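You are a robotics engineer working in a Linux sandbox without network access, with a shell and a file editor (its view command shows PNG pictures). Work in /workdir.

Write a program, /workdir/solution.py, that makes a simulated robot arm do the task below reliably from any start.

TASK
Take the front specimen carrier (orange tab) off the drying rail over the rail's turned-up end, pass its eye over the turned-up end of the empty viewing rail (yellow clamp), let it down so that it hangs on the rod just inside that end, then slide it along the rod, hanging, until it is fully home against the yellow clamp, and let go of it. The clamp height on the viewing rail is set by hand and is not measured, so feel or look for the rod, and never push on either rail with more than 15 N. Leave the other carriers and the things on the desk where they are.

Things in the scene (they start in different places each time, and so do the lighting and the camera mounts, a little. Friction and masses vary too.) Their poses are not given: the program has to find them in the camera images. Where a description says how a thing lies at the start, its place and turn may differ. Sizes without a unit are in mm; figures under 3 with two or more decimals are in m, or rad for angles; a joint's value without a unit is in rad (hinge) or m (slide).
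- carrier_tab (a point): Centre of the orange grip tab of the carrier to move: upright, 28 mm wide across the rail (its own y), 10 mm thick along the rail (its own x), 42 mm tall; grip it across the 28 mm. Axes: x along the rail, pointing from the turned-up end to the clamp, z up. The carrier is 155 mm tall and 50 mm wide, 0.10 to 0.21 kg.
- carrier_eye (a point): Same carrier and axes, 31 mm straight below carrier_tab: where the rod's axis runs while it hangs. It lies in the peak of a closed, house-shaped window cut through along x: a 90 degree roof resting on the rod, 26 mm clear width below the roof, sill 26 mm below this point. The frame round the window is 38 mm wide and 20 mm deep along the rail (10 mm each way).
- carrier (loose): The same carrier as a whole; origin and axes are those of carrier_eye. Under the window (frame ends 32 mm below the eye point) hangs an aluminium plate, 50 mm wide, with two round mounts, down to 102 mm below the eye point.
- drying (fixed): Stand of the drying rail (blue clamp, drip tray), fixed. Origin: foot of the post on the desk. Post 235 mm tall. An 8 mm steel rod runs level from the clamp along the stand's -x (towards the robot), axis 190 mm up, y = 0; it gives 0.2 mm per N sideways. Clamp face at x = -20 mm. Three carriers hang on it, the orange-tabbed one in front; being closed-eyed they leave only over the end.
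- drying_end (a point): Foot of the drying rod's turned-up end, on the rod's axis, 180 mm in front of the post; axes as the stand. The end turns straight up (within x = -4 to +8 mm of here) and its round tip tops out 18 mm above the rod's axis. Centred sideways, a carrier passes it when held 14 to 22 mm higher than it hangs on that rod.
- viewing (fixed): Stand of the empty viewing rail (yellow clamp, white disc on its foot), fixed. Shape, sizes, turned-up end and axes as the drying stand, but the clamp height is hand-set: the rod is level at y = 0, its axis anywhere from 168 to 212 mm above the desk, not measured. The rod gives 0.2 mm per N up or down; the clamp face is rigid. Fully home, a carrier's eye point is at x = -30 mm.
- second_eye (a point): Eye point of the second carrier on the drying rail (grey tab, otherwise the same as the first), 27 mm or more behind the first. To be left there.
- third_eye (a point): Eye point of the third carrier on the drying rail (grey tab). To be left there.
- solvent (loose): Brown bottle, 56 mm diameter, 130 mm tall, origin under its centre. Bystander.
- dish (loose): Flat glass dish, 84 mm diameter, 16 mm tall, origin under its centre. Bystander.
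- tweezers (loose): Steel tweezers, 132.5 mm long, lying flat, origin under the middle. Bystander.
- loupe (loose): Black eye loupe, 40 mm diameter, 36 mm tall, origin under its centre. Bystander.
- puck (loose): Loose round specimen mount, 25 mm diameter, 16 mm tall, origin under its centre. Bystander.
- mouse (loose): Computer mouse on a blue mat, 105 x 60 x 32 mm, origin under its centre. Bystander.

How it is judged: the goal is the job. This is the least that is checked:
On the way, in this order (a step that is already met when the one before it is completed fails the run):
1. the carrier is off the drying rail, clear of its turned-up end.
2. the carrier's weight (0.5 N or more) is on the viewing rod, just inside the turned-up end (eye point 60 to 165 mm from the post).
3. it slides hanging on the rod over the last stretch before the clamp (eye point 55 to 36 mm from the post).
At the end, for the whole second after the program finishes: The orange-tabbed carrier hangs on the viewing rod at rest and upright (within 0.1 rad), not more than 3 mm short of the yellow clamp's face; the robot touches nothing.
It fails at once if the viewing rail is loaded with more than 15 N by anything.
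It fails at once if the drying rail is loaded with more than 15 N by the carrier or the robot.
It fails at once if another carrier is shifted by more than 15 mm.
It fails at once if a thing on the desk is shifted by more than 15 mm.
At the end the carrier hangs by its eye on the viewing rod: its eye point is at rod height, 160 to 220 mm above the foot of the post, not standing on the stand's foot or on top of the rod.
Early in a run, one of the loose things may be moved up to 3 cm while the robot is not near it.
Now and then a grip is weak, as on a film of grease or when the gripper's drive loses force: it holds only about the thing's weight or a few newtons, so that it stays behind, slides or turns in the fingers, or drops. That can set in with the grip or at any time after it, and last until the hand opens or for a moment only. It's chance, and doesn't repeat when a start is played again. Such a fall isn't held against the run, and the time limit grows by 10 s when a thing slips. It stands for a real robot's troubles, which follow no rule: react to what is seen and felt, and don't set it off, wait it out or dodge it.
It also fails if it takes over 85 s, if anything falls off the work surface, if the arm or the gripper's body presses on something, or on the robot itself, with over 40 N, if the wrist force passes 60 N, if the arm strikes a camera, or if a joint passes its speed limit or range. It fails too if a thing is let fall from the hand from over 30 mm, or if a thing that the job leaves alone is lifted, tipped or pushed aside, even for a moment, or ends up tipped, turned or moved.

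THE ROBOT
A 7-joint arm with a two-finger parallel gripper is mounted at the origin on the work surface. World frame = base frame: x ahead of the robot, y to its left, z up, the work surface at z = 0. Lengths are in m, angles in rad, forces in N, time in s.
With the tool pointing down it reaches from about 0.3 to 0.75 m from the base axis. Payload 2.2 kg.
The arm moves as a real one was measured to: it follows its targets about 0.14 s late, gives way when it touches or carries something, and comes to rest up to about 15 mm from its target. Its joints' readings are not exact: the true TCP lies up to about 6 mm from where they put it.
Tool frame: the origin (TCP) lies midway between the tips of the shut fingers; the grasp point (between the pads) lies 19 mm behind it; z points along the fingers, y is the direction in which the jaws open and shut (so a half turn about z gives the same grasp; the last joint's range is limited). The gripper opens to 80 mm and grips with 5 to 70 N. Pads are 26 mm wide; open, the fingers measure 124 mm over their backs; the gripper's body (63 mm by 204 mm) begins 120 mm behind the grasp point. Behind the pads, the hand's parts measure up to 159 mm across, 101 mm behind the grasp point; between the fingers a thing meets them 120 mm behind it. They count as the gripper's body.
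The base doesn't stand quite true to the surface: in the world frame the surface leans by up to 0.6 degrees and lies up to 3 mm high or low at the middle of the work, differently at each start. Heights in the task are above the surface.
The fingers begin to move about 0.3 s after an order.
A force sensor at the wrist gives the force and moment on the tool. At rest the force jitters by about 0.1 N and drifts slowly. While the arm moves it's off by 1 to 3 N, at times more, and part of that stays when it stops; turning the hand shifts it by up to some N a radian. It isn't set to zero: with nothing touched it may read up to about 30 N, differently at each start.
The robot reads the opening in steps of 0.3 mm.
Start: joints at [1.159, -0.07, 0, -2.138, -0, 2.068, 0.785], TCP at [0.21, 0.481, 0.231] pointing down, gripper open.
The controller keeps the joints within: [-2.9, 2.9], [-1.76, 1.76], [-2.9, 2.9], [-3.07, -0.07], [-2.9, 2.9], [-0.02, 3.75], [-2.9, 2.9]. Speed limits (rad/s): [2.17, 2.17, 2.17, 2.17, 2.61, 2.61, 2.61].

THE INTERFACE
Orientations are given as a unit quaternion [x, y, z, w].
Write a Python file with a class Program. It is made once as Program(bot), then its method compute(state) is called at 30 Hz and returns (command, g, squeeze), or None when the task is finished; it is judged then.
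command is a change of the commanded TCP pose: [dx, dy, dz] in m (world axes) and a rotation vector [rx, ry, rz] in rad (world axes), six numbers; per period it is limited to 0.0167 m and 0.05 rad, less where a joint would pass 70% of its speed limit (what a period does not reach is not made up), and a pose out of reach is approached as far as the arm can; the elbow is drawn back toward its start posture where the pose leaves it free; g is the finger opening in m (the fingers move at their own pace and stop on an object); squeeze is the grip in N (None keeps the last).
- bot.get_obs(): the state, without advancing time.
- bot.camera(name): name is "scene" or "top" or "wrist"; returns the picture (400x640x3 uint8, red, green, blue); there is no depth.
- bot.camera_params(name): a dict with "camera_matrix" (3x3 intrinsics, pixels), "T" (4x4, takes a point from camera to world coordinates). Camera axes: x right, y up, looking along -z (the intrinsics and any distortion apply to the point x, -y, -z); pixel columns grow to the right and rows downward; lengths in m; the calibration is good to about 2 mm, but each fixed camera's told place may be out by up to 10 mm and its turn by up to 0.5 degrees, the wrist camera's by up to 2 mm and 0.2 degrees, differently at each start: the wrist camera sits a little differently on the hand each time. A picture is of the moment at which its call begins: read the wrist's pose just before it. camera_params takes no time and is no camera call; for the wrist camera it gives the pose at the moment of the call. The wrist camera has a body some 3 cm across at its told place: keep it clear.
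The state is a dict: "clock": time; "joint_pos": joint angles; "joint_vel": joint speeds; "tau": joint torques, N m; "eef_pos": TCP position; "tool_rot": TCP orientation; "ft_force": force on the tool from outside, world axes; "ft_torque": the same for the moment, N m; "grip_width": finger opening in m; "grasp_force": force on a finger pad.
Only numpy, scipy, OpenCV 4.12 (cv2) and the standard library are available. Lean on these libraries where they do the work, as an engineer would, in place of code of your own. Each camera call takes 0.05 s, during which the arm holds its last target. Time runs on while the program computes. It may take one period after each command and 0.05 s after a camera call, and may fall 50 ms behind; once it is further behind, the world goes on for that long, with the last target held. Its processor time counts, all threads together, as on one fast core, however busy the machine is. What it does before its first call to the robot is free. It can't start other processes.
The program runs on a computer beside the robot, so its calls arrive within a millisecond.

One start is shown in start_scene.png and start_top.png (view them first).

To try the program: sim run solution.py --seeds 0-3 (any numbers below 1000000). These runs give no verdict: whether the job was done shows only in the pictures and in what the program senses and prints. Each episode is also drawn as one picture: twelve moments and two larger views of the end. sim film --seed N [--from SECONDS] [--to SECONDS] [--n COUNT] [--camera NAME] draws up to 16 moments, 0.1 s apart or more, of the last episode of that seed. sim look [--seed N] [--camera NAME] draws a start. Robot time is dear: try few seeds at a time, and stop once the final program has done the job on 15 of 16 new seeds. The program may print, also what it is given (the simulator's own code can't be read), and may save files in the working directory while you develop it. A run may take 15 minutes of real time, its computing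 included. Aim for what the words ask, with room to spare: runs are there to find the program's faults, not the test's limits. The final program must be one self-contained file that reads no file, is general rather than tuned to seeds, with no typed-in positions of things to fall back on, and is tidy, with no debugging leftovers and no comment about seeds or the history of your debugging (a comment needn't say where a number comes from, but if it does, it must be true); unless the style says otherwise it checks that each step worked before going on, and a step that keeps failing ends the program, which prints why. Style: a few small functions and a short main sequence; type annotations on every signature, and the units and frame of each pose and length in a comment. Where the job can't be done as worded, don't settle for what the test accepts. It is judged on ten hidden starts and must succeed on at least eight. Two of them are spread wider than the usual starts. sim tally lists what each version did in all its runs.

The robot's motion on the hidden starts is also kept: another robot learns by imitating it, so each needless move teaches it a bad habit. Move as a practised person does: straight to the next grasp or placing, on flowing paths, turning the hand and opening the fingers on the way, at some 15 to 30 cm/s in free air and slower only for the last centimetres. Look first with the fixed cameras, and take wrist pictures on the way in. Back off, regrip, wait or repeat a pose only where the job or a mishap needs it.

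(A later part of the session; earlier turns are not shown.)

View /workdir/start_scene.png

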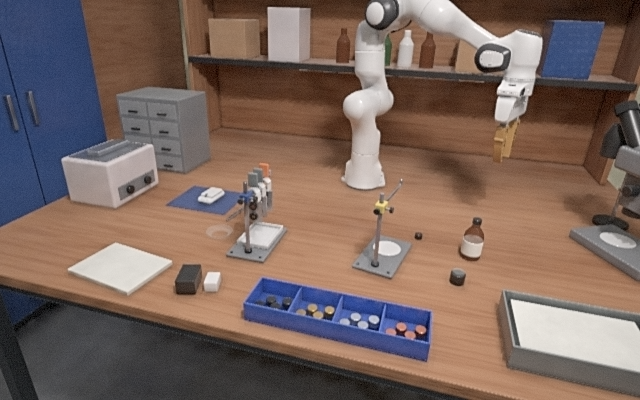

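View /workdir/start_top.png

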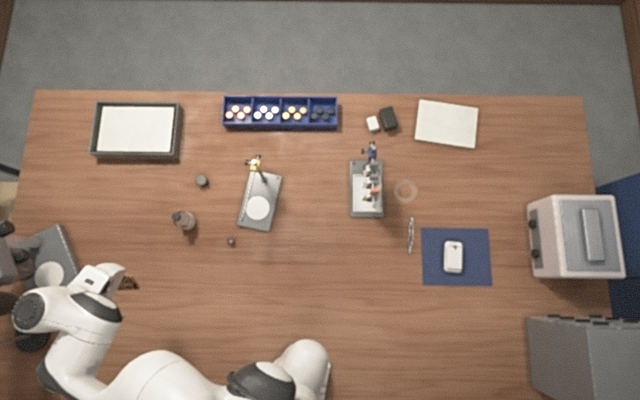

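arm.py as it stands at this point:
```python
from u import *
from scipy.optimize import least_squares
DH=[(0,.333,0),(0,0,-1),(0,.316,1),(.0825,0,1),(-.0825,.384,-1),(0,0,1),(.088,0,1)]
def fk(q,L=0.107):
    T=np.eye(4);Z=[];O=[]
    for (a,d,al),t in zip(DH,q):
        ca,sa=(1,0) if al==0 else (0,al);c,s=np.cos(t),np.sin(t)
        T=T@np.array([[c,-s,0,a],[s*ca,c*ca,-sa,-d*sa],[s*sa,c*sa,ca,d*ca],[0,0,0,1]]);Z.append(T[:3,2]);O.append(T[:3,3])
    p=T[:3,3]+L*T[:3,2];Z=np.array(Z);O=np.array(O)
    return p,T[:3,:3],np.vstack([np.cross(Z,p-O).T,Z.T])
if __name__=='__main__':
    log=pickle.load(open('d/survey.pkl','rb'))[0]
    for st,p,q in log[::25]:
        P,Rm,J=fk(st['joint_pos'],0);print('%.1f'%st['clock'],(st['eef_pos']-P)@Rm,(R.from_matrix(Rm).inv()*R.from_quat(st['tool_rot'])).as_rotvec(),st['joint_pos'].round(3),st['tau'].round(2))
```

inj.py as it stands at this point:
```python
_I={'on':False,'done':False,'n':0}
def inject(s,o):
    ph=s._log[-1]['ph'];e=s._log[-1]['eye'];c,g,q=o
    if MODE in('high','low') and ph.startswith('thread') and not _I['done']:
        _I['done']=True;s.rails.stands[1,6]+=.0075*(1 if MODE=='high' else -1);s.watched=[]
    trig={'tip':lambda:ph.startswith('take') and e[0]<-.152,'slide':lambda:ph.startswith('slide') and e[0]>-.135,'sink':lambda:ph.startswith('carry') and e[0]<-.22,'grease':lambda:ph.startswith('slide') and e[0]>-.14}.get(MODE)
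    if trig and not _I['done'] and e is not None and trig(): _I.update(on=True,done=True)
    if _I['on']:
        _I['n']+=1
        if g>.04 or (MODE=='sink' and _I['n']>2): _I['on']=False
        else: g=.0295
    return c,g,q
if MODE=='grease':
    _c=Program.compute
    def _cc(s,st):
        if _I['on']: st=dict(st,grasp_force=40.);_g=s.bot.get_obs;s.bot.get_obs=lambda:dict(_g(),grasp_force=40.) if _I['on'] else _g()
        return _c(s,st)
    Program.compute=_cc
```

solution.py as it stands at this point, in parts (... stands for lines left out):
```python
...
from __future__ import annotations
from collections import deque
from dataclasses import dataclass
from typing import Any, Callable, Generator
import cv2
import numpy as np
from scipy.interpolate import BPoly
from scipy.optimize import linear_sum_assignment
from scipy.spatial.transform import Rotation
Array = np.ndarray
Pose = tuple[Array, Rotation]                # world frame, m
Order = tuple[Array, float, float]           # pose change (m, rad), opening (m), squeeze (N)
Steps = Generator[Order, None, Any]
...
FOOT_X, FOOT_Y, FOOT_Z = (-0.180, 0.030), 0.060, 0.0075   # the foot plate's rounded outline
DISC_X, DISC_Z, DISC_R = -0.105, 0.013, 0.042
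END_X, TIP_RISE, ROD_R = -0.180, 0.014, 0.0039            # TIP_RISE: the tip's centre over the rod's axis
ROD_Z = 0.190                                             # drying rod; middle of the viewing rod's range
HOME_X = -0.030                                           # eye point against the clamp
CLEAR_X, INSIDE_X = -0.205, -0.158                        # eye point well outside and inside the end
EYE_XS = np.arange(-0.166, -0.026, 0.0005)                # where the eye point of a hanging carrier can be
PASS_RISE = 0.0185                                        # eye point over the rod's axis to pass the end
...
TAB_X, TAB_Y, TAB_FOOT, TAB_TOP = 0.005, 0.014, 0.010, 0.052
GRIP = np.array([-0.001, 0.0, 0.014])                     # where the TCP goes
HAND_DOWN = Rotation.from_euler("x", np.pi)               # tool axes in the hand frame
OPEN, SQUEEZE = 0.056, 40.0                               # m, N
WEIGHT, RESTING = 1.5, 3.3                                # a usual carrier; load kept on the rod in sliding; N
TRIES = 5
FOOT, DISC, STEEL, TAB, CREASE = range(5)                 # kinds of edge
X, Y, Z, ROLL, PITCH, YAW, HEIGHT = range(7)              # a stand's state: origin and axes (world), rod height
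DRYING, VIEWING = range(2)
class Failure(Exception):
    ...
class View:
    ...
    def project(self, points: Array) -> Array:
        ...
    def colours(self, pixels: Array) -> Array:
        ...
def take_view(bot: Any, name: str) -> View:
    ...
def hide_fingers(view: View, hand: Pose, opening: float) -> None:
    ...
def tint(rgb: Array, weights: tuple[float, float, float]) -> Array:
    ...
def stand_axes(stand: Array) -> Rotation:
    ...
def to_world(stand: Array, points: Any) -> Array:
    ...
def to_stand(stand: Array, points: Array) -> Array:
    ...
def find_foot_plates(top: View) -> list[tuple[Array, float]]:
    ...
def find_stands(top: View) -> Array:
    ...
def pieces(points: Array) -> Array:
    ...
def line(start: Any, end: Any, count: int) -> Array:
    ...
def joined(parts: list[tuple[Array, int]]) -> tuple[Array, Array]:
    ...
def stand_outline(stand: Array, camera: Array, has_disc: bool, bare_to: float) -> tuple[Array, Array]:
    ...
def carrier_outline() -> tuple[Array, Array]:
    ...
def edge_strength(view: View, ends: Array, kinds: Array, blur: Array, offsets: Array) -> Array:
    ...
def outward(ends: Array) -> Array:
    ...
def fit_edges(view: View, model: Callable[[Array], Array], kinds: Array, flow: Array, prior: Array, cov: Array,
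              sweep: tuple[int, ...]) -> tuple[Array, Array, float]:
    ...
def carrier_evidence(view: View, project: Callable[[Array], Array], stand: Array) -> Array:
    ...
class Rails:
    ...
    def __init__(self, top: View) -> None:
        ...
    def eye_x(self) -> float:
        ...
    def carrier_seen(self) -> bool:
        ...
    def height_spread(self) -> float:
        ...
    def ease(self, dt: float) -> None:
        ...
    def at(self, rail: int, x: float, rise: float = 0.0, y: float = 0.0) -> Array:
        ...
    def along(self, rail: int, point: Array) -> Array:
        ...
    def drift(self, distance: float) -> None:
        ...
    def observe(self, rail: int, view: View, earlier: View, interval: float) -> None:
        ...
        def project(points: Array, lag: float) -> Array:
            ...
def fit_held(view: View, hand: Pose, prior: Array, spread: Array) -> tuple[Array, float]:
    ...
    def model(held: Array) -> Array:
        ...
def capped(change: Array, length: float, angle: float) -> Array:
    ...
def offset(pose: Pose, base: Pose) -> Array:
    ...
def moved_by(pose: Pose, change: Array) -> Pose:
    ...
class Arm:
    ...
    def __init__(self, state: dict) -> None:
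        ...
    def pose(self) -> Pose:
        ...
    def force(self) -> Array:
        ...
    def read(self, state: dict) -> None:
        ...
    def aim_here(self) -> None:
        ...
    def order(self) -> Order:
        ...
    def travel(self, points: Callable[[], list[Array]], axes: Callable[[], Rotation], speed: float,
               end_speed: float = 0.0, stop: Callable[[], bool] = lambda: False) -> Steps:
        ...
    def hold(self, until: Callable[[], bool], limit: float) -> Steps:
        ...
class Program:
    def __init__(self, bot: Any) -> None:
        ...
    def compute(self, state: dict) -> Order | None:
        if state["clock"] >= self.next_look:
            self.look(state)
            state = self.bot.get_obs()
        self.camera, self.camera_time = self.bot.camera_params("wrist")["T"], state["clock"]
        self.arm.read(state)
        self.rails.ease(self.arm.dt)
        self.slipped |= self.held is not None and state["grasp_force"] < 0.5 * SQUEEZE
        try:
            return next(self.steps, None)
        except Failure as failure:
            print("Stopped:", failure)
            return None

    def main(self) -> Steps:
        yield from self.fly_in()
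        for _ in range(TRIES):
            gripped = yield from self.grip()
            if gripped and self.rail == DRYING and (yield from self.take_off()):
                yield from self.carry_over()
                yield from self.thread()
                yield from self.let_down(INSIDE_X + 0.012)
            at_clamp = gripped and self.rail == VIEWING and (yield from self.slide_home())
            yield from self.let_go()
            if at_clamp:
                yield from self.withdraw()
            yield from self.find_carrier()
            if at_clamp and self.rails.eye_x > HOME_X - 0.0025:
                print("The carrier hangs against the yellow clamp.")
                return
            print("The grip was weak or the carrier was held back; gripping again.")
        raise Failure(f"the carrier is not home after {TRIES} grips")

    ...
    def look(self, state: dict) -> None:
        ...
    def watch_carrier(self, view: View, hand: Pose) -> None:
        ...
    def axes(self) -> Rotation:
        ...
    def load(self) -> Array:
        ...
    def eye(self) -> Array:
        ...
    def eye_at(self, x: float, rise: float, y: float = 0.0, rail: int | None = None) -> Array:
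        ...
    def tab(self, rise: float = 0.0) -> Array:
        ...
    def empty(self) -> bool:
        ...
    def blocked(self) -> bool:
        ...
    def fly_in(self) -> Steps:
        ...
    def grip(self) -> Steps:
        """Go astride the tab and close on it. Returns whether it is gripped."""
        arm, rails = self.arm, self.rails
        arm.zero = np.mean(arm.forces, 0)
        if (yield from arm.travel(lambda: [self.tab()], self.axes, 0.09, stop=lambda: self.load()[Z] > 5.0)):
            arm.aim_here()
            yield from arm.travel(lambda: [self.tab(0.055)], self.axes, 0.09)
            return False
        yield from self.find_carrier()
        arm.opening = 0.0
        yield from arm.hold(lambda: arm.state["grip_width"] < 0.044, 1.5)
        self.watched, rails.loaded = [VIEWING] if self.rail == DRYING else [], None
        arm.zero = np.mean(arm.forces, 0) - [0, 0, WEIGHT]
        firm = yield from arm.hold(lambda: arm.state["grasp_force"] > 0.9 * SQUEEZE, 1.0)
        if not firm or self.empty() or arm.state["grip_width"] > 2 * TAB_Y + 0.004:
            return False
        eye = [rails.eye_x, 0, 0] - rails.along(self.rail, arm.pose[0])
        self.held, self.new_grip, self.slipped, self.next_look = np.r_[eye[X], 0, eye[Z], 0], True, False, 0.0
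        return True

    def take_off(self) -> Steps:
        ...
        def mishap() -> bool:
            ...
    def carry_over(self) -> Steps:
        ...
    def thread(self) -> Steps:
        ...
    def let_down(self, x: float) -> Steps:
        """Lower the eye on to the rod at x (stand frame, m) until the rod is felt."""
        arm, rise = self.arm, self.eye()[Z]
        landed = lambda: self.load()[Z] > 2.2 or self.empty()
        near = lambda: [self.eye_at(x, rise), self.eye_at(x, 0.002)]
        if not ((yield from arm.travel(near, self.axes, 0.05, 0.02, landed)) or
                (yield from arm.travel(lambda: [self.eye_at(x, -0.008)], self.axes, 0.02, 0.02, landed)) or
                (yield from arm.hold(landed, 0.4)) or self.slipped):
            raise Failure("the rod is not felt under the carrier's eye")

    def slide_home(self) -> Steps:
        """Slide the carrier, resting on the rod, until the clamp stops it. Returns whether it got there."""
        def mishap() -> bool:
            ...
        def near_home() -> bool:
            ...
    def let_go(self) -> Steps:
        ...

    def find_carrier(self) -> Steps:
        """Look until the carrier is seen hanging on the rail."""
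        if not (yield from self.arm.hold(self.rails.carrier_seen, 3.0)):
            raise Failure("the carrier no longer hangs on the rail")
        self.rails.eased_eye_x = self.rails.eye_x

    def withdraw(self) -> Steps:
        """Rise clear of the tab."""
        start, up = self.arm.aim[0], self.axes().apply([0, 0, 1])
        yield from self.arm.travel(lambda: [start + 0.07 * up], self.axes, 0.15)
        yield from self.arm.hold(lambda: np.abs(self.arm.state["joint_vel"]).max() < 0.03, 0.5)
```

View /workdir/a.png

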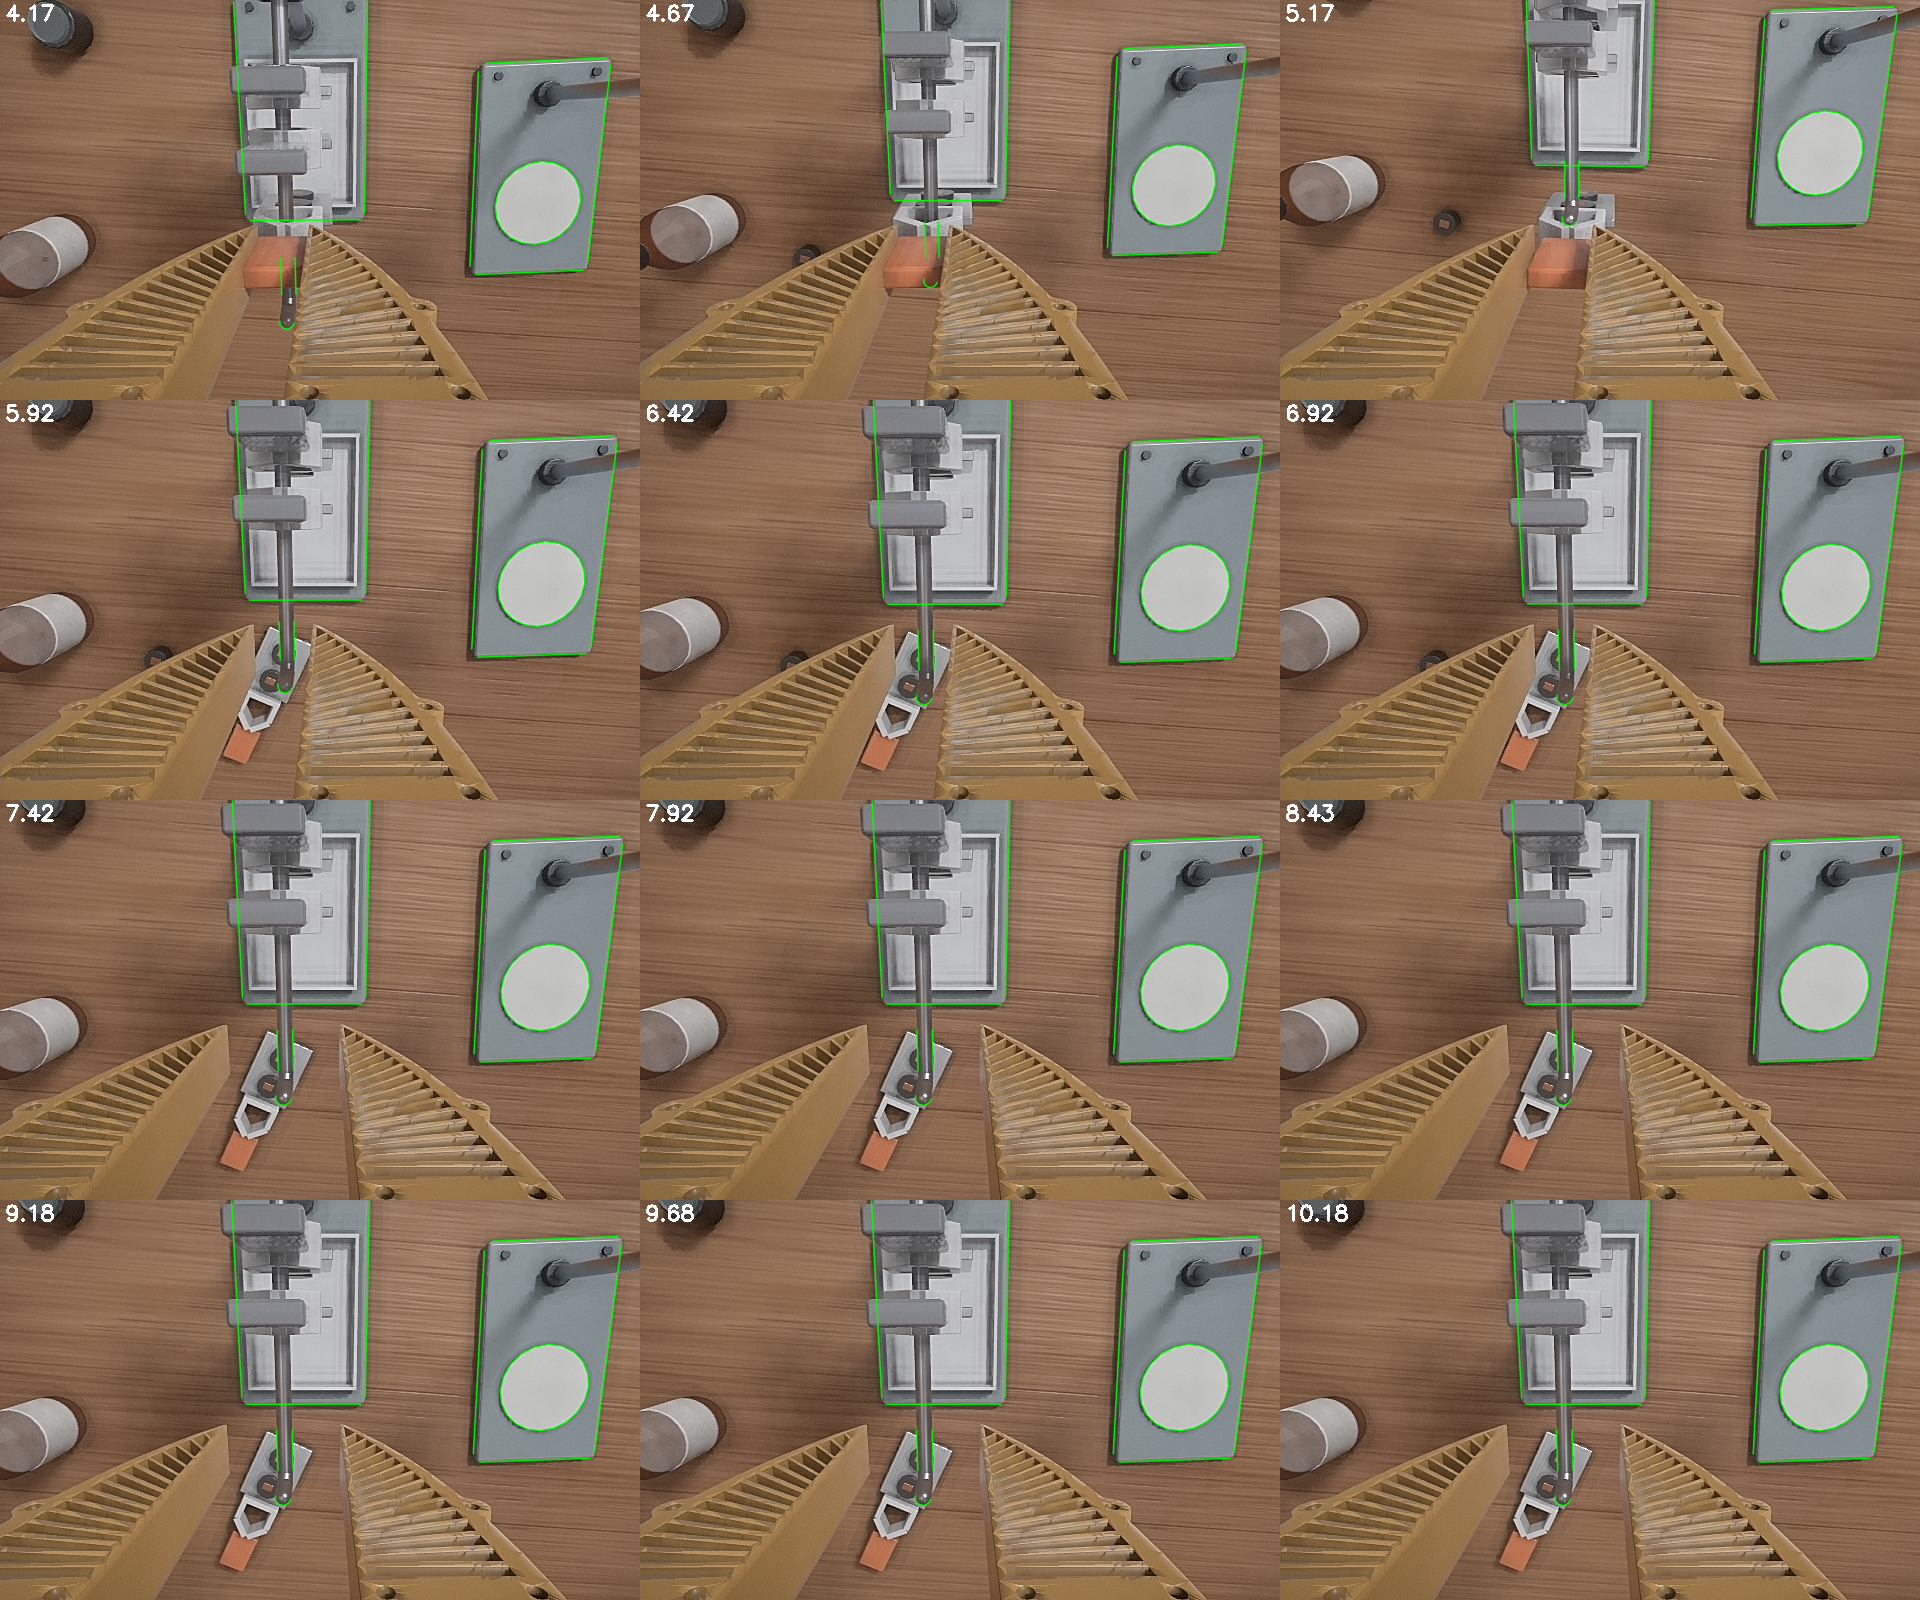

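```bash
cd /workdir; python3 show.py 215967 lp 9.5 16 4 | cut -c1-200; python3 show.py 215967 i 9.5 16; cp a.png b.png; python3 show.py 193730 lp 9 14 4 | cut -c1-200; python3 show.py 193730 i 8 14
```

View /workdir/b.png

```text
9.50 [10, 26] tip[ 437.6    4.9  192.5] | tip[ 429.7 -242.8  198.2] | sd 0.5 lag 0 ex -133.0 ev 5.7 [   0.8   -0.4  -14.9  -14.3] slide_home travel
9.75 [10, 26] tip[ 437.6    4.9  192.5] | tip[ 429.7 -242.8  198.2] | sd 0.5 lag 0 ex -133.0 ev 5.7 [   0.8   -0.4  -14.9  -14.3] slide_home travel
10.00 [10, 26] tip[ 437.6    4.9  192.5] | tip[ 429.7 -242.8  198.2] | sd 0.5 lag 0 ex -133.0 ev 5.7 [   0.8   -0.4  -14.9  -14.3] slide_home travel
10.25 [10, 26] tip[ 437.6    4.9  192.5] | tip[ 429.7 -242.8  198.2] | sd 0.5 lag 0 ex -133.0 ev 5.7 [   0.8   -0.4  -14.9  -14.3] slide_home travel
10.50 [10, 26] tip[ 437.6    4.9  192.5] | tip[ 429.7 -242.8  198.2] | sd 0.5 lag 0 ex -133.0 ev 5.7 [   0.0    0.0    0.0    0.0] let_go hold
10.75 [10, 26] tip[ 437.6    4.9  192.5] | tip[ 429.7 -242.8  198.2] | sd 0.5 lag 0 ex -133.0 ev 5.7 [   0.0    0.0    0.0    0.0] let_go hold
11.00 [10, 27] tip[ 437.8    5.2  192.8] | tip[ 430.0 -242.3  198.6] | sd 0.5 lag 0 ex -83.5 ev 0.8 [   0.0    0.0    0.0    0.0] find_carrier hold
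11.25 [10, 28] tip[ 438.0    5.2  192.9] | tip[ 430.3 -242.2  198.8] | sd 0.5 lag 0 ex -73.5 ev 1.4 [   0.0    0.0    0.0    0.0] find_carrier hold
11.50 [10, 29] tip[ 437.9    5.6  192.8] | tip[ 430.2 -241.8  198.7] | sd 0.5 lag 0 ex -73.5 ev 1.8 [   0.0    0.0    0.0    0.0] find_carrier hold
11.75 [10, 30] tip[ 437.9    5.6  192.8] | tip[ 430.2 -241.8  198.6] | sd 0.5 lag 0 ex -83.5 ev 2.1 [   0.0    0.0    0.0    0.0] find_carrier hold
12.00 [10, 31] tip[ 438.0    5.6  192.8] | tip[ 430.3 -241.8  198.6] | sd 0.5 lag 0 ex -83.5 ev 2.3 [   0.0    0.0    0.0    0.0] find_carrier hold
12.25 [10, 32] tip[ 438.0    5.5  192.8] | tip[ 430.3 -241.8  198.6] | sd 0.5 lag 0 ex -84.0 ev 2.4 [   0.0    0.0    0.0    0.0] find_carrier hold
12.50 [10, 33] tip[ 438.0    5.5  192.9] | tip[ 430.4 -241.8  198.7] | sd 0.5 lag 0 ex -84.0 ev 2.5 [   0.0    0.0    0.0    0.0] find_carrier hold
12.75 [10, 34] tip[ 438.0    5.5  193.0] | tip[ 430.4 -241.8  198.8] | sd 0.5 lag 0 ex -84.0 ev 2.6 [   0.0    0.0    0.0    0.0] find_carrier hold
13.00 [10, 35] tip[ 438.1    5.5  193.0] | tip[ 430.4 -241.9  198.9] | sd 0.5 lag 0 ex -84.0 ev 2.7 [   0.0    0.0    0.0    0.0] find_carrier hold
13.25 [10, 36] tip[ 438.1    5.5  193.1] | tip[ 430.5 -241.9  199.0] | sd 0.5 lag 0 ex -84.0 ev 2.7 [   0.0    0.0    0.0    0.0] find_carrier hold
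13.50 [10, 37] tip[ 438.2    5.5  193.2] | tip[ 430.6 -241.9  199.1] | sd 0.5 lag 0 ex -84.0 ev 2.8 [   0.0    0.0    0.0    0.0] find_carrier hold
13.75 [10, 38] tip[ 438.2    5.5  193.2] | tip[ 430.6 -241.9  199.1] | sd 0.5 lag 0 ex -84.0 ev 2.8 [   0.0    0.0    0.0    0.0] find_carrier hold
 9.58 [-121.5    0.8   -0.4] e [   1.7    0.0   -0.0] push [  26.4   -3.0   -3.9] F [  -1.0   -0.7    2.5] 25.6 40 slide_home travel 
 9.72 [-106.3    0.6   -1.4] e [   0.5    0.0   -0.0] push [  25.8   -2.8   -2.6] F [  -1.2    0.4    5.0] 25.6 40 slide_home travel 
 9.90 [ -88.0    0.8   -2.0] e [   0.0    0.0   -0.0] push [  26.2   -2.7   -1.7] F [  -0.2    0.1    2.0] 29.3 40 slide_home travel 
10.08 [ -69.0    0.9   -4.8] e [  -1.0   -0.0    0.0] push [  22.5   -2.6   -0.2] F [   0.0    0.4    1.3] 29.5 40 slide_home travel 
10.22 [ -56.2    0.8   -6.5] e [   0.2    0.0   -0.0] push [  23.1   -2.4    0.4] F [   0.0    0.1    1.2] 29.5 40 slide_home travel 
10.40 [ -41.2    0.9    6.4] e [   0.0    0.0    0.0] push [   0.0   -0.0   -0.7] F [   0.3   -0.2    1.5] 29.5 40 let_go hold 
10.58 [ -38.7    1.4    3.3] e [  -2.5   -0.5    3.2] push [  -7.4   -1.2    8.4] F [   0.3   -0.2    1.6] 29.5 0 let_go hold 
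10.72 [ -39.1    0.3    3.8] e [  -2.1    0.6    2.6] push [  -8.7    1.5    8.9] F [   0.2    0.1    1.3] 29.8 0 let_go hold 
10.90 [ -38.7    0.2    5.8] e [  -2.5    0.7    0.7] push [ -12.3    2.0    6.3] F [  -0.3    0.0    1.5] 45.2 0 find_carrier hold 
11.08 [ -39.8   -0.1    6.2] e [  -1.7    0.3   -0.1] push [ -12.3    1.7    5.6] F [  -0.1   -0.1    1.7] 55.7 0 find_carrier hold 
11.22 [ -40.7    0.2    6.1] e [  -0.8    0.0    0.0] push [ -11.8    1.2    5.6] F [  -0.1    0.3    1.6] 55.9 0 find_carrier hold 
11.40 [ -41.3    0.4    6.0] e [  -0.5   -0.3   -0.0] push [ -11.8    0.4    5.6] F [  -0.0    0.3    1.5] 55.9 0 find_carrier hold 
11.58 [ -41.6   -0.0    6.1] e [  -0.2   -0.4    0.0] push [ -11.6   -0.1    5.6] F [  -0.1    0.1    1.5] 55.9 0 find_carrier hold 
11.72 [ -41.6    0.0    6.1] e [  -0.2   -0.4   -0.0] push [ -11.8   -0.5    5.6] F [  -0.1    0.2    1.5] 55.9 0 find_carrier hold 
11.90 [ -41.7   -0.2    6.2] e [  -0.0   -0.3    0.0] push [ -11.6   -0.4    5.6] F [  -0.2    0.2    1.5] 55.9 0 find_carrier hold 
12.08 [ -41.8   -0.2    6.2] e [  -0.0   -0.2   -0.0] push [ -11.6   -0.7    5.6] F [  -0.0    0.2    1.4] 55.9 0 find_carrier hold 
12.22 [ -41.9   -0.3    6.2] e [   0.0   -0.1   -0.0] push [ -11.4   -0.5    5.6] F [  -0.0    0.2    1.4] 55.9 0 find_carrier hold 
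12.40 [ -41.9   -0.4    6.2] e [   0.1   -0.0   -0.0] push [ -11.3   -0.5    5.6] F [  -0.1    0.3    1.4] 55.9 0 find_carrier hold 
12.58 [ -41.9   -0.3    6.1] e [   0.1   -0.1   -0.0] push [ -11.3   -0.6    5.6] F [  -0.1    0.2    1.4] 55.9 0 find_carrier hold 
12.72 [ -42.0   -0.4    6.1] e [   0.1   -0.0   -0.0] push [ -11.1   -0.5    5.6] F [  -0.1    0.1    1.4] 55.9 0 find_carrier hold 
12.90 [ -42.0   -0.3    6.0] e [   0.1   -0.0   -0.0] push [ -11.0   -0.6    5.6] F [  -0.1    0.2    1.5] 55.9 0 find_carrier hold 
13.08 [ -42.0   -0.4    6.0] e [   0.1   -0.0   -0.0] push [ -11.0   -0.6    5.5] F [  -0.0    0.1    1.4] 55.9 0 find_carrier hold 
13.22 [ -42.1   -0.4    6.0] e [   0.1   -0.0   -0.0] push [ -10.9   -0.6    5.5] F [  -0.1    0.0    1.6] 55.9 0 find_carrier hold 
13.40 [ -42.1   -0.4    5.9] e [   0.1   -0.0   -0.0] push [ -10.7   -0.6    5.5] F [  -0.2    0.0    1.5] 55.9 0 find_carrier hold 
13.58 [ -42.2   -0.4    5.9] e [   0.1   -0.0   -0.0] push [ -10.7   -0.7    5.5] F [  -0.2   -0.0    1.5] 55.9 0 find_carrier hold 
13.72 [ -42.2   -0.4    5.9] e [   0.1   -0.0   -0.0] push [ -10.6   -0.7    5.5] F [  -0.2    0.0    1.4] 55.9 0 find_carrier hold 
cpu max [0.026, 0.026, 0.026, 0.026, 0.027]
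9.00 [10, 24] tip[ 472.2  232.9  191.3] | tip[ 461.4  -88.0  197.3] | sd 0.7 lag 2 ex -135.0 ev 5.2 [   0.0    0.0    0.0    0.0] let_go hold
9.25 [10, 24] tip[ 472.2  232.9  191.3] | tip[ 461.4  -88.0  197.3] | sd 0.7 lag 2 ex -135.0 ev 5.2 [   0.0    0.0    0.0    0.0] let_go hold
9.50 [10, 25] tip[ 472.8  233.5  190.8] | tip[ 462.3  -87.2  196.4] | sd 0.6 lag 2 ex -142.0 ev 1.5 [   0.0    0.0    0.0    0.0] find_carrier hold
9.75 [10, 26] tip[ 472.9  233.7  190.9] | tip[ 462.5  -87.1  196.4] | sd 0.6 lag 2 ex -142.0 ev 2.6 [   0.0    0.0    0.0    0.0] find_carrier hold
10.00 [10, 27] tip[ 473.0  233.7  191.0] | tip[ 462.6  -87.1  196.5] | sd 0.6 lag 2 ex -142.5 ev 3.3 [   0.0    0.0    0.0    0.0] find_carrier hold
10.25 [10, 28] tip[ 473.0  233.6  191.0] | tip[ 462.6  -87.2  196.6] | sd 0.6 lag 2 ex -142.5 ev 3.9 [   0.0    0.0    0.0    0.0] find_carrier hold
10.50 [10, 29] tip[ 473.1  233.6  191.1] | tip[ 462.7  -87.2  196.8] | sd 0.6 lag 2 ex -142.5 ev 4.2 [   0.0    0.0    0.0    0.0] find_carrier hold
10.75 [10, 30] tip[ 473.1  233.6  191.1] | tip[ 462.8  -87.2  196.8] | sd 0.6 lag 2 ex -142.5 ev 4.5 [   0.0    0.0    0.0    0.0] find_carrier hold
11.00 [10, 31] tip[ 473.1  233.6  191.2] | tip[ 462.8  -87.2  196.9] | sd 0.5 lag 2 ex -142.5 ev 4.7 [   0.0    0.0    0.0    0.0] find_carrier hold
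11.25 [10, 32] tip[ 473.2  233.6  191.2] | tip[ 462.8  -87.2  197.0] | sd 0.5 lag 2 ex -142.5 ev 4.8 [   0.0    0.0    0.0    0.0] find_carrier hold
11.50 [10, 33] tip[ 473.2  233.6  191.3] | tip[ 462.9  -87.2  197.1] | sd 0.5 lag 2 ex -142.5 ev 4.9 [   0.0    0.0    0.0    0.0] grip travel
11.75 [10, 34] tip[ 473.3  233.6  191.3] | tip[ 463.0  -87.2  197.2] | sd 0.5 lag 2 ex -142.5 ev 4.9 [   0.0    0.0    0.0    0.0] grip find_carrier
12.00 [10, 35] tip[ 473.3  233.7  191.3] | tip[ 463.1  -87.0  197.3] | sd 0.5 lag 2 ex -142.5 ev 5.0 [   0.0    0.0    0.0    0.0] grip find_carrier
12.25 [10, 36] tip[ 473.4  233.7  191.4] | tip[ 463.1  -87.0  197.4] | sd 0.5 lag 2 ex -142.5 ev 4.9 [   0.0    0.0    0.0    0.0] grip find_carrier
12.50 [10, 37] tip[ 473.4  233.7  191.4] | tip[ 463.2  -87.0  197.6] | sd 0.5 lag 2 ex -142.5 ev 4.9 [   0.0    0.0    0.0    0.0] grip find_carrier
12.75 [10, 38] tip[ 473.5  233.7  191.5] | tip[ 463.2  -87.0  197.7] | sd 0.5 lag 2 ex -142.5 ev 5.0 [   0.0    0.0    0.0    0.0] grip find_carrier
13.00 [10, 39] tip[ 473.5  233.7  191.5] | tip[ 463.3  -87.0  197.8] | sd 0.5 lag 2 ex -142.5 ev 5.0 [   0.0    0.0    0.0    0.0] grip find_carrier
13.25 [10, 40] tip[ 473.5  233.7  191.5] | tip[ 463.3  -87.0  197.8] | sd 0.5 lag 2 ex -142.5 ev 5.0 [   0.0    0.0    0.0    0.0] grip find_carrier
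13.50 [10, 41] tip[ 473.5  233.6  191.5] | tip[ 463.3  -87.1  197.9] | sd 0.5 lag 2 ex -142.5 ev 4.9 [   0.0    0.0    0.0    0.0] grip find_carrier
13.75 [10, 42] tip[ 473.5  233.6  191.5] | tip[ 463.3  -87.1  197.9] | sd 0.5 lag 2 ex -142.5 ev 4.9 [   0.0    0.0    0.0    0.0] grip find_carrier
14.00 [10, 43] tip[ 473.6  233.7  191.5] | tip[ 463.4  -87.0  198.0] | sd 0.5 lag 2 ex -142.5 ev 4.9 [   0.0    0.0    0.0    0.0] grip find_carrier
 9.08 [-139.0    0.9   22.9] e [  -3.4    0.3   -0.2] push [ -11.5    1.0    3.9] F [   1.1    0.2    2.0] 25.6 40 let_go hold 
 9.22 [-139.6    1.5   22.7] e [  -2.8   -0.3    0.0] push [ -12.1   -1.1    4.7] F [   0.8    0.6    2.0] 30.4 0 let_go hold 
 9.40 [-142.2    0.5   21.8] e [  -0.2    0.6    0.9] push [  -8.3    1.7    6.9] F [  -0.2   -0.2    0.8] 48.0 0 find_carrier hold 
 9.58 [-143.1    0.3   23.7] e [  -0.3    0.1   -0.0] push [  -9.2    0.5    5.3] F [   0.1   -0.1    1.0] 55.7 0 find_carrier hold 
 9.72 [-143.5    0.2   23.7] e [   0.0    0.2   -0.0] push [  -8.3    1.1    5.5] F [   0.3    0.1    0.9] 55.9 0 find_carrier hold 
 9.90 [-143.8   -0.2   23.7] e [   0.2    0.5    0.0] push [  -8.0    2.0    5.5] F [   0.3   -0.1    0.9] 55.9 0 find_carrier hold 
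10.08 [-143.9   -0.1   23.7] e [   0.2    0.3   -0.0] push [  -7.7    2.1    5.4] F [   0.2   -0.0    0.9] 55.9 0 find_carrier hold 
10.22 [-143.9   -0.2   23.7] e [   0.3    0.4   -0.0] push [  -7.4    2.7    5.3] F [   0.2   -0.1    0.9] 55.9 0 find_carrier hold 
10.40 [-144.0   -0.1   23.6] e [   0.3    0.5   -0.1] push [  -7.1    3.2    5.2] F [   0.3   -0.1    0.9] 55.9 0 find_carrier hold 
10.58 [-144.1    0.2   23.5] e [   0.3    0.2   -0.1] push [  -6.8    3.0    5.1] F [   0.2   -0.1    1.0] 55.9 0 find_carrier hold 
10.72 [-144.1    0.3   23.5] e [   0.3    0.1   -0.1] push [  -6.6    2.9    5.0] F [   0.1   -0.0    1.0] 55.9 0 find_carrier hold 
10.90 [-144.2    0.3   23.5] e [   0.3    0.0   -0.1] push [  -6.2    2.9    4.8] F [   0.2   -0.1    1.0] 55.9 0 find_carrier hold 
11.08 [-144.2    0.5   23.4] e [   0.3   -0.1   -0.1] push [  -5.9    2.6    4.6] F [   0.2   -0.2    1.1] 55.9 0 find_carrier hold 
11.22 [-144.2    0.4   23.4] e [   0.3   -0.1   -0.1] push [  -5.6    2.5    4.5] F [   0.3   -0.1    1.1] 55.9 0 find_carrier hold 
11.40 [-144.3    0.4   23.4] e [   0.3   -0.1   -0.2] push [  -5.3    2.5    4.3] F [   0.4   -0.4    1.1] 55.9 0 find_carrier hold 
11.58 [-144.4    0.4   23.3] e [   0.4   -0.1   -0.5] push [  -4.4    2.0   -3.5] F [   0.0    0.0    0.1] 55.9 0 grip travel 
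11.72 [-145.8    0.8   21.0] e [   2.0   -0.7   -2.5] push [   0.7    0.4   -7.4] F [  -0.2    0.2    0.4] 55.9 0 grip travel 
11.90 [-147.0    0.6   15.7] e [   3.3   -0.5   -1.2] push [   5.5    0.5   -1.4] F [  -0.7    0.5   -0.4] 55.9 0 grip find_carrier 
12.08 [-146.1    0.6   14.0] e [   2.4   -0.7   -0.2] push [   6.3   -0.8    0.4] F [  -0.7    0.3   -0.2] 55.9 0 grip find_carrier 
12.22 [-145.8    0.4   13.6] e [   2.1   -0.6    0.2] push [   7.6   -0.8    1.1] F [  -0.8    0.5   -0.2] 55.9 0 grip find_carrier 
12.40 [-145.5    0.2   13.2] e [   1.8   -0.4    0.5] push [   8.9   -0.9    2.0] F [  -0.7    0.4   -0.1] 55.9 0 grip find_carrier 
12.58 [-144.3    0.0   13.4] e [   0.5   -0.2    0.2] push [   7.2   -0.7    1.6] F [  -0.7    0.5    0.0] 55.9 0 grip find_carrier 
12.72 [-144.0   -0.1   13.3] e [   0.2   -0.0    0.3] push [   7.0   -0.5    2.1] F [  -0.9    0.2    0.0] 55.9 0 grip find_carrier 
12.90 [-143.7   -0.1   13.3] e [  -0.2    0.0    0.1] push [   6.3   -0.4    1.9] F [  -0.8    0.1   -0.1] 55.9 0 grip find_carrier 
13.08 [-143.7   -0.2   13.2] e [  -0.2    0.0    0.1] push [   6.2   -0.3    2.0] F [  -0.7    0.2   -0.2] 55.9 0 grip find_carrier 
13.22 [-143.7   -0.2   13.2] e [  -0.2    0.1    0.1] push [   6.0   -0.3    2.0] F [  -0.7    0.2   -0.3] 55.9 0 grip find_carrier 
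13.40 [-143.7   -0.2   13.2] e [  -0.2    0.1    0.1] push [   5.7   -0.3    2.0] F [  -0.8    0.2   -0.2] 55.9 0 grip find_carrier 
13.58 [-143.7   -0.1   13.2] e [  -0.2    0.1    0.0] push [   5.5   -0.2    2.1] F [  -0.7    0.2   -0.2] 55.9 0 grip find_carrier 
13.72 [-143.7   -0.1   13.2] e [  -0.2    0.1    0.0] push [   5.3   -0.2    2.1] F [  -0.7    0.3   -0.2] 55.9 0 grip find_carrier 
13.90 [-143.7   -0.1   13.2] e [  -0.2    0.1    0.0] push [   5.1   -0.1    2.1] F [  -0.7    0.2   -0.1] 55.9 0 grip find_carrier 
cpu max [0.023, 0.024, 0.024, 0.025, 0.026]
```

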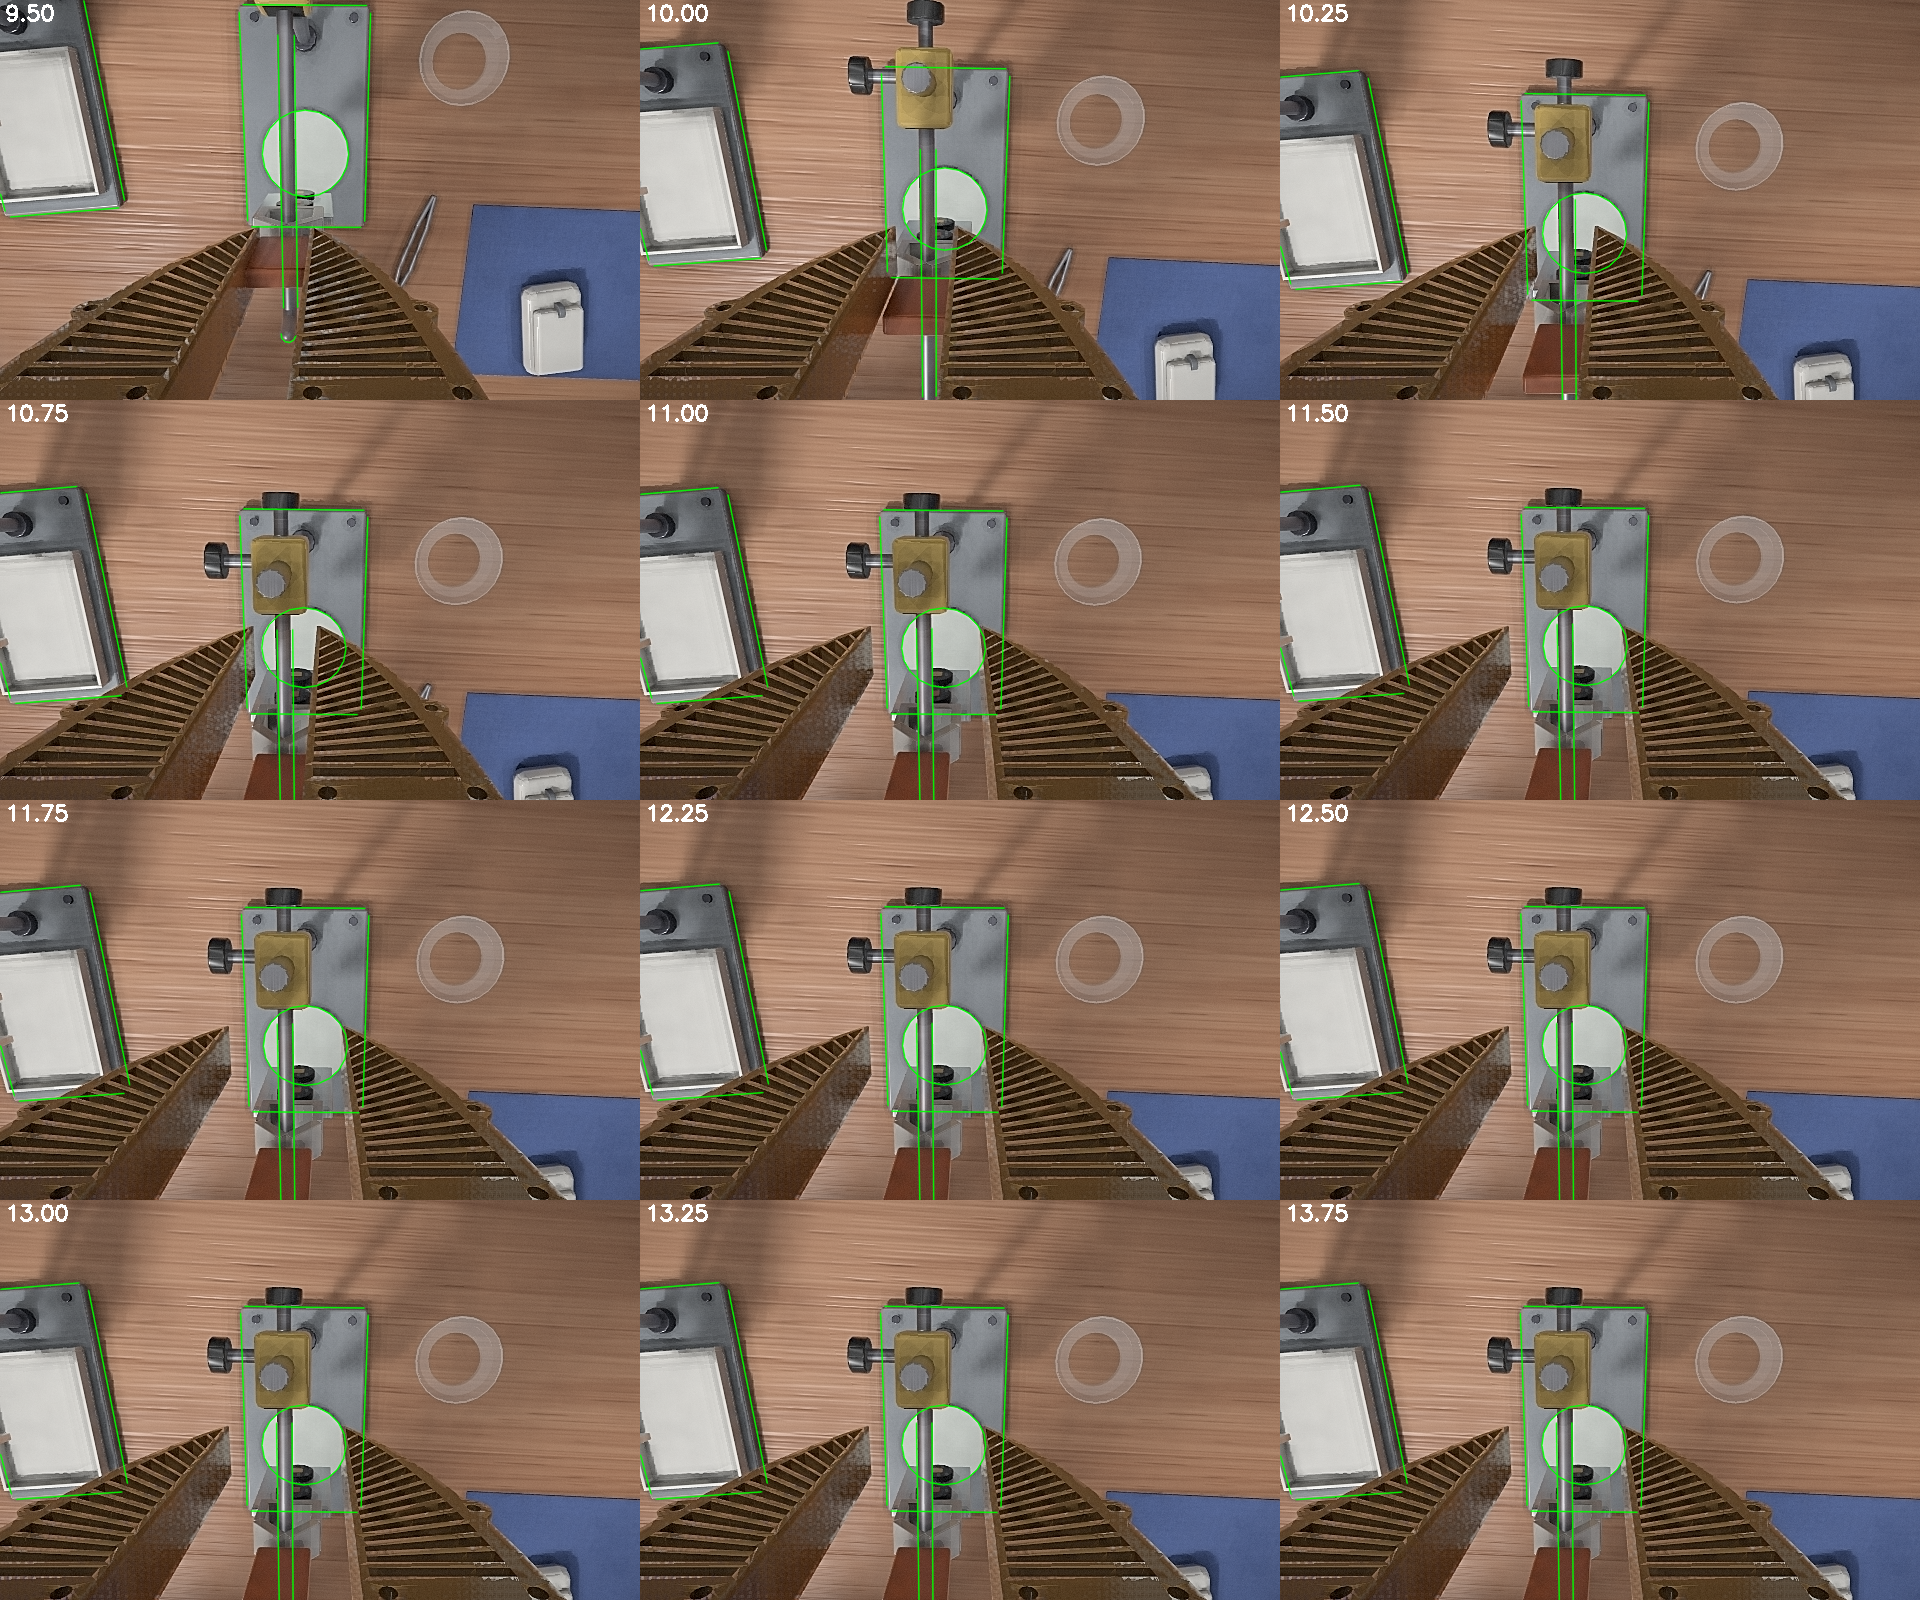

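```bash
cd /workdir; cp solution.py sol_bak.py; python3 - <<'E'
s=open('solution.py').read()
def R(a,b):
    global s
    assert s.count(a)==1,a
    s=s.replace(a,b)
R('''self.held is not None and state["grasp_force"] < 0.5 * SQUEEZE''','''self.held is not None and (state["grasp_force"] < 0.5 * SQUEEZE or self.empty())''')
R('''        yield from self.find_carrier()
        arm.opening = 0.0
''','''        if not (yield from arm.hold(rails.carrier_seen, 1.5)):
            return False
        arm.opening = 0.0
''')
R('''        """Lower the eye on to the rod at x (stand frame, m) until the rod is felt."""''','''        """Lower the eye on to the rod at x (stand frame, m) until the rod is felt; touch overrules sight."""''')
R('''[self.eye_at(x, rise), self.eye_at(x, 0.002)]''','''[self.eye_at(x, rise)] * 2 + [self.eye_at(x, 0.002)]''')
R('''[self.eye_at(x, -0.008)]''','''[self.eye_at(x, -0.014)]''')
R('''            raise Failure("the rod is not felt under the carrier's eye")
''','''            raise Failure("the rod is not felt under the carrier's eye")
        if self.rail == VIEWING and not self.slipped and abs(self.eye()[Z]) > 0.003:
            self.rails.stands[VIEWING, HEIGHT] += self.eye()[Z]
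''')
R('''        """Look until the carrier is seen hanging on the rail."""
        if not (yield from self.arm.hold(self.rails.carrier_seen, 3.0)):
            raise Failure("the carrier no longer hangs on the rail")
        self.rails.eased_eye_x = self.rails.eye_x
''','''        """Look for the carrier on the rail: from here, then from above its likeliest place, then from the end."""
        arm, rails = self.arm, self.rails
        for x in (None, END_X + 0.04):
            pass
''')
i=s.index('        """Look for the carrier on the rail: from here');j=s.index('    def withdraw')
s=s[:i]+'''        """Look for the carrier on the rail; if it does not show from here, from higher up and further back."""
        arm, rails = self.arm, self.rails
        while not (yield from arm.hold(rails.carrier_seen, 1.5)):
            x, _, rise = rails.along(self.rail, arm.aim[0])
            if x < INSIDE_X and rise > 0.05:
                raise Failure("the carrier no longer hangs on the rail")
            back = max(x - 0.05, INSIDE_X - 0.005)
            yield from arm.travel(lambda: [rails.at(self.rail, at, 0.07) for at in (x, back)], self.axes, 0.12)
        rails.eased_eye_x = rails.eye_x

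'''+s[j:]
open('solution.py','w').write(s)
E
sed -i "s/'tip':lambda:ph.startswith('take') and e\[0\]<-.152/'tip':lambda:ph.startswith('take') and e[2]>.012/" inj.py
i=40; for m in high low tip x x grease; do [ $m != x ] && { (cat solution.py hook.py; echo "MODE='$m'"; cat inj.py) > dev_$m.py; echo == $m; sim run dev_$m.py --seeds $i; }; i=$((i+1)); done
```

```text
== high
seed 40: ran (14.95 s, 0.17 s of it while the program computed)
  peaks (forces smoothed over 0.04 s; joint_speed as a share of its limit): {'wrist_N': 5.71, 'joint_speed': 0.27}
  printed:
    The carrier hangs against the yellow clamp.
    LOG 89712 lag 10 held [  0.4   0.5 -13.2  -2.2] home [-30.1  -0.4   1.5] slip None eye_x -31.0
    exit y 0.4..0.5 z 18.8..19.4 F 0.7 fz>0.1 | thread y 0.1..1.0 z 14.9..16.6 F 2.7 fz>-2.6 | slide y -0.3..-0.2 z -0.5..1.2 F 5.0 fz>1.9
seed 40 drawn, picture: /workdir/pics/film_62_40.png
1 run
== low
seed 41: stopped at 23.54 s: the program stopped with an error, or used up its computing time (23.54 s, 0.11 s of it while the program computed)
  peaks (forces smoothed over 0.04 s; joint_speed as a share of its limit): {'wrist_N': 10.87, 'joint_speed': 0.22}
  printed:
    Traceback (most recent call last):
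      File "/workdir/dev_low.py", line 717, in compute
        f='/workdir/r/%d.pkl'%(int(abs(s._f0)*1e5));_pk.dump((s._log,s._pics),open(f,'wb'))
                                                    ~~~~~~~~^^^^^^^^^^^^^^^^^^^^^^^^^^^^^^^
    OSError: [Errno 27] File too large
    The grip was weak or the carrier was held back; gripping again.
    The grip was weak or the carrier was held back; gripping again.
    The grip was weak or the carrier was held back; gripping again.
    The grip was weak or the carrier was held back; gripping again.
    The grip was weak or the carrier was held back; gripping again.
    Stopped: the carrier is not home after 5 grips
seed 41 drawn, picture: /workdir/pics/film_63_41.png
1 run
== tip
seed 42: ran (17.15 s, 0.17 s of it while the program computed)
  peaks (forces smoothed over 0.04 s; joint_speed as a share of its limit): {'wrist_N': 6.96, 'joint_speed': 0.22}
  printed:
    The grip was weak or the carrier was held back; gripping again.
    The carrier hangs against the yellow clamp.
    LOG 377885 lag -0 held [  0.3  -0.1 -14.5  -8.7] home [-28.9   0.4   0.2] slip 4.7 eye_x -30.0
    exit y -0.1..0.7 z 17.7..19.5 F 0.7 fz>-0.0 | thread y -0.8..-0.2 z 18.3..18.5 F 0.6 fz>-0.0 | slide y 0.2..0.4 z -1.1..-0.0 F 5.0 fz>2.3
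seed 42 drawn, picture: /workdir/pics/film_64_42.png
1 run
== grease
seed 45: ran (19.32 s, 0.19 s of it while the program computed)
  peaks (forces smoothed over 0.04 s; joint_speed as a share of its limit): {'wrist_N': 6.18, 'joint_speed': 0.23}
  printed:
    The grip was weak or the carrier was held back; gripping again.
    The carrier hangs against the yellow clamp.
    LOG 215967 lag 1 held [  1.6  -0.5 -14.1  -4.3] home [-29.9   0.4   0.6] slip None eye_x -30.5
    exit y 1.4..2.0 z 18.4..18.9 F 0.5 fz>-0.2 | thread y -0.8..0.1 z 18.0..19.1 F 0.8 fz>0.1 | slide y 0.1..1.2 z -8.0..0.7 F 5.1 fz>1.1
seed 45 drawn, picture: /workdir/pics/film_65_45.png
1 run
```

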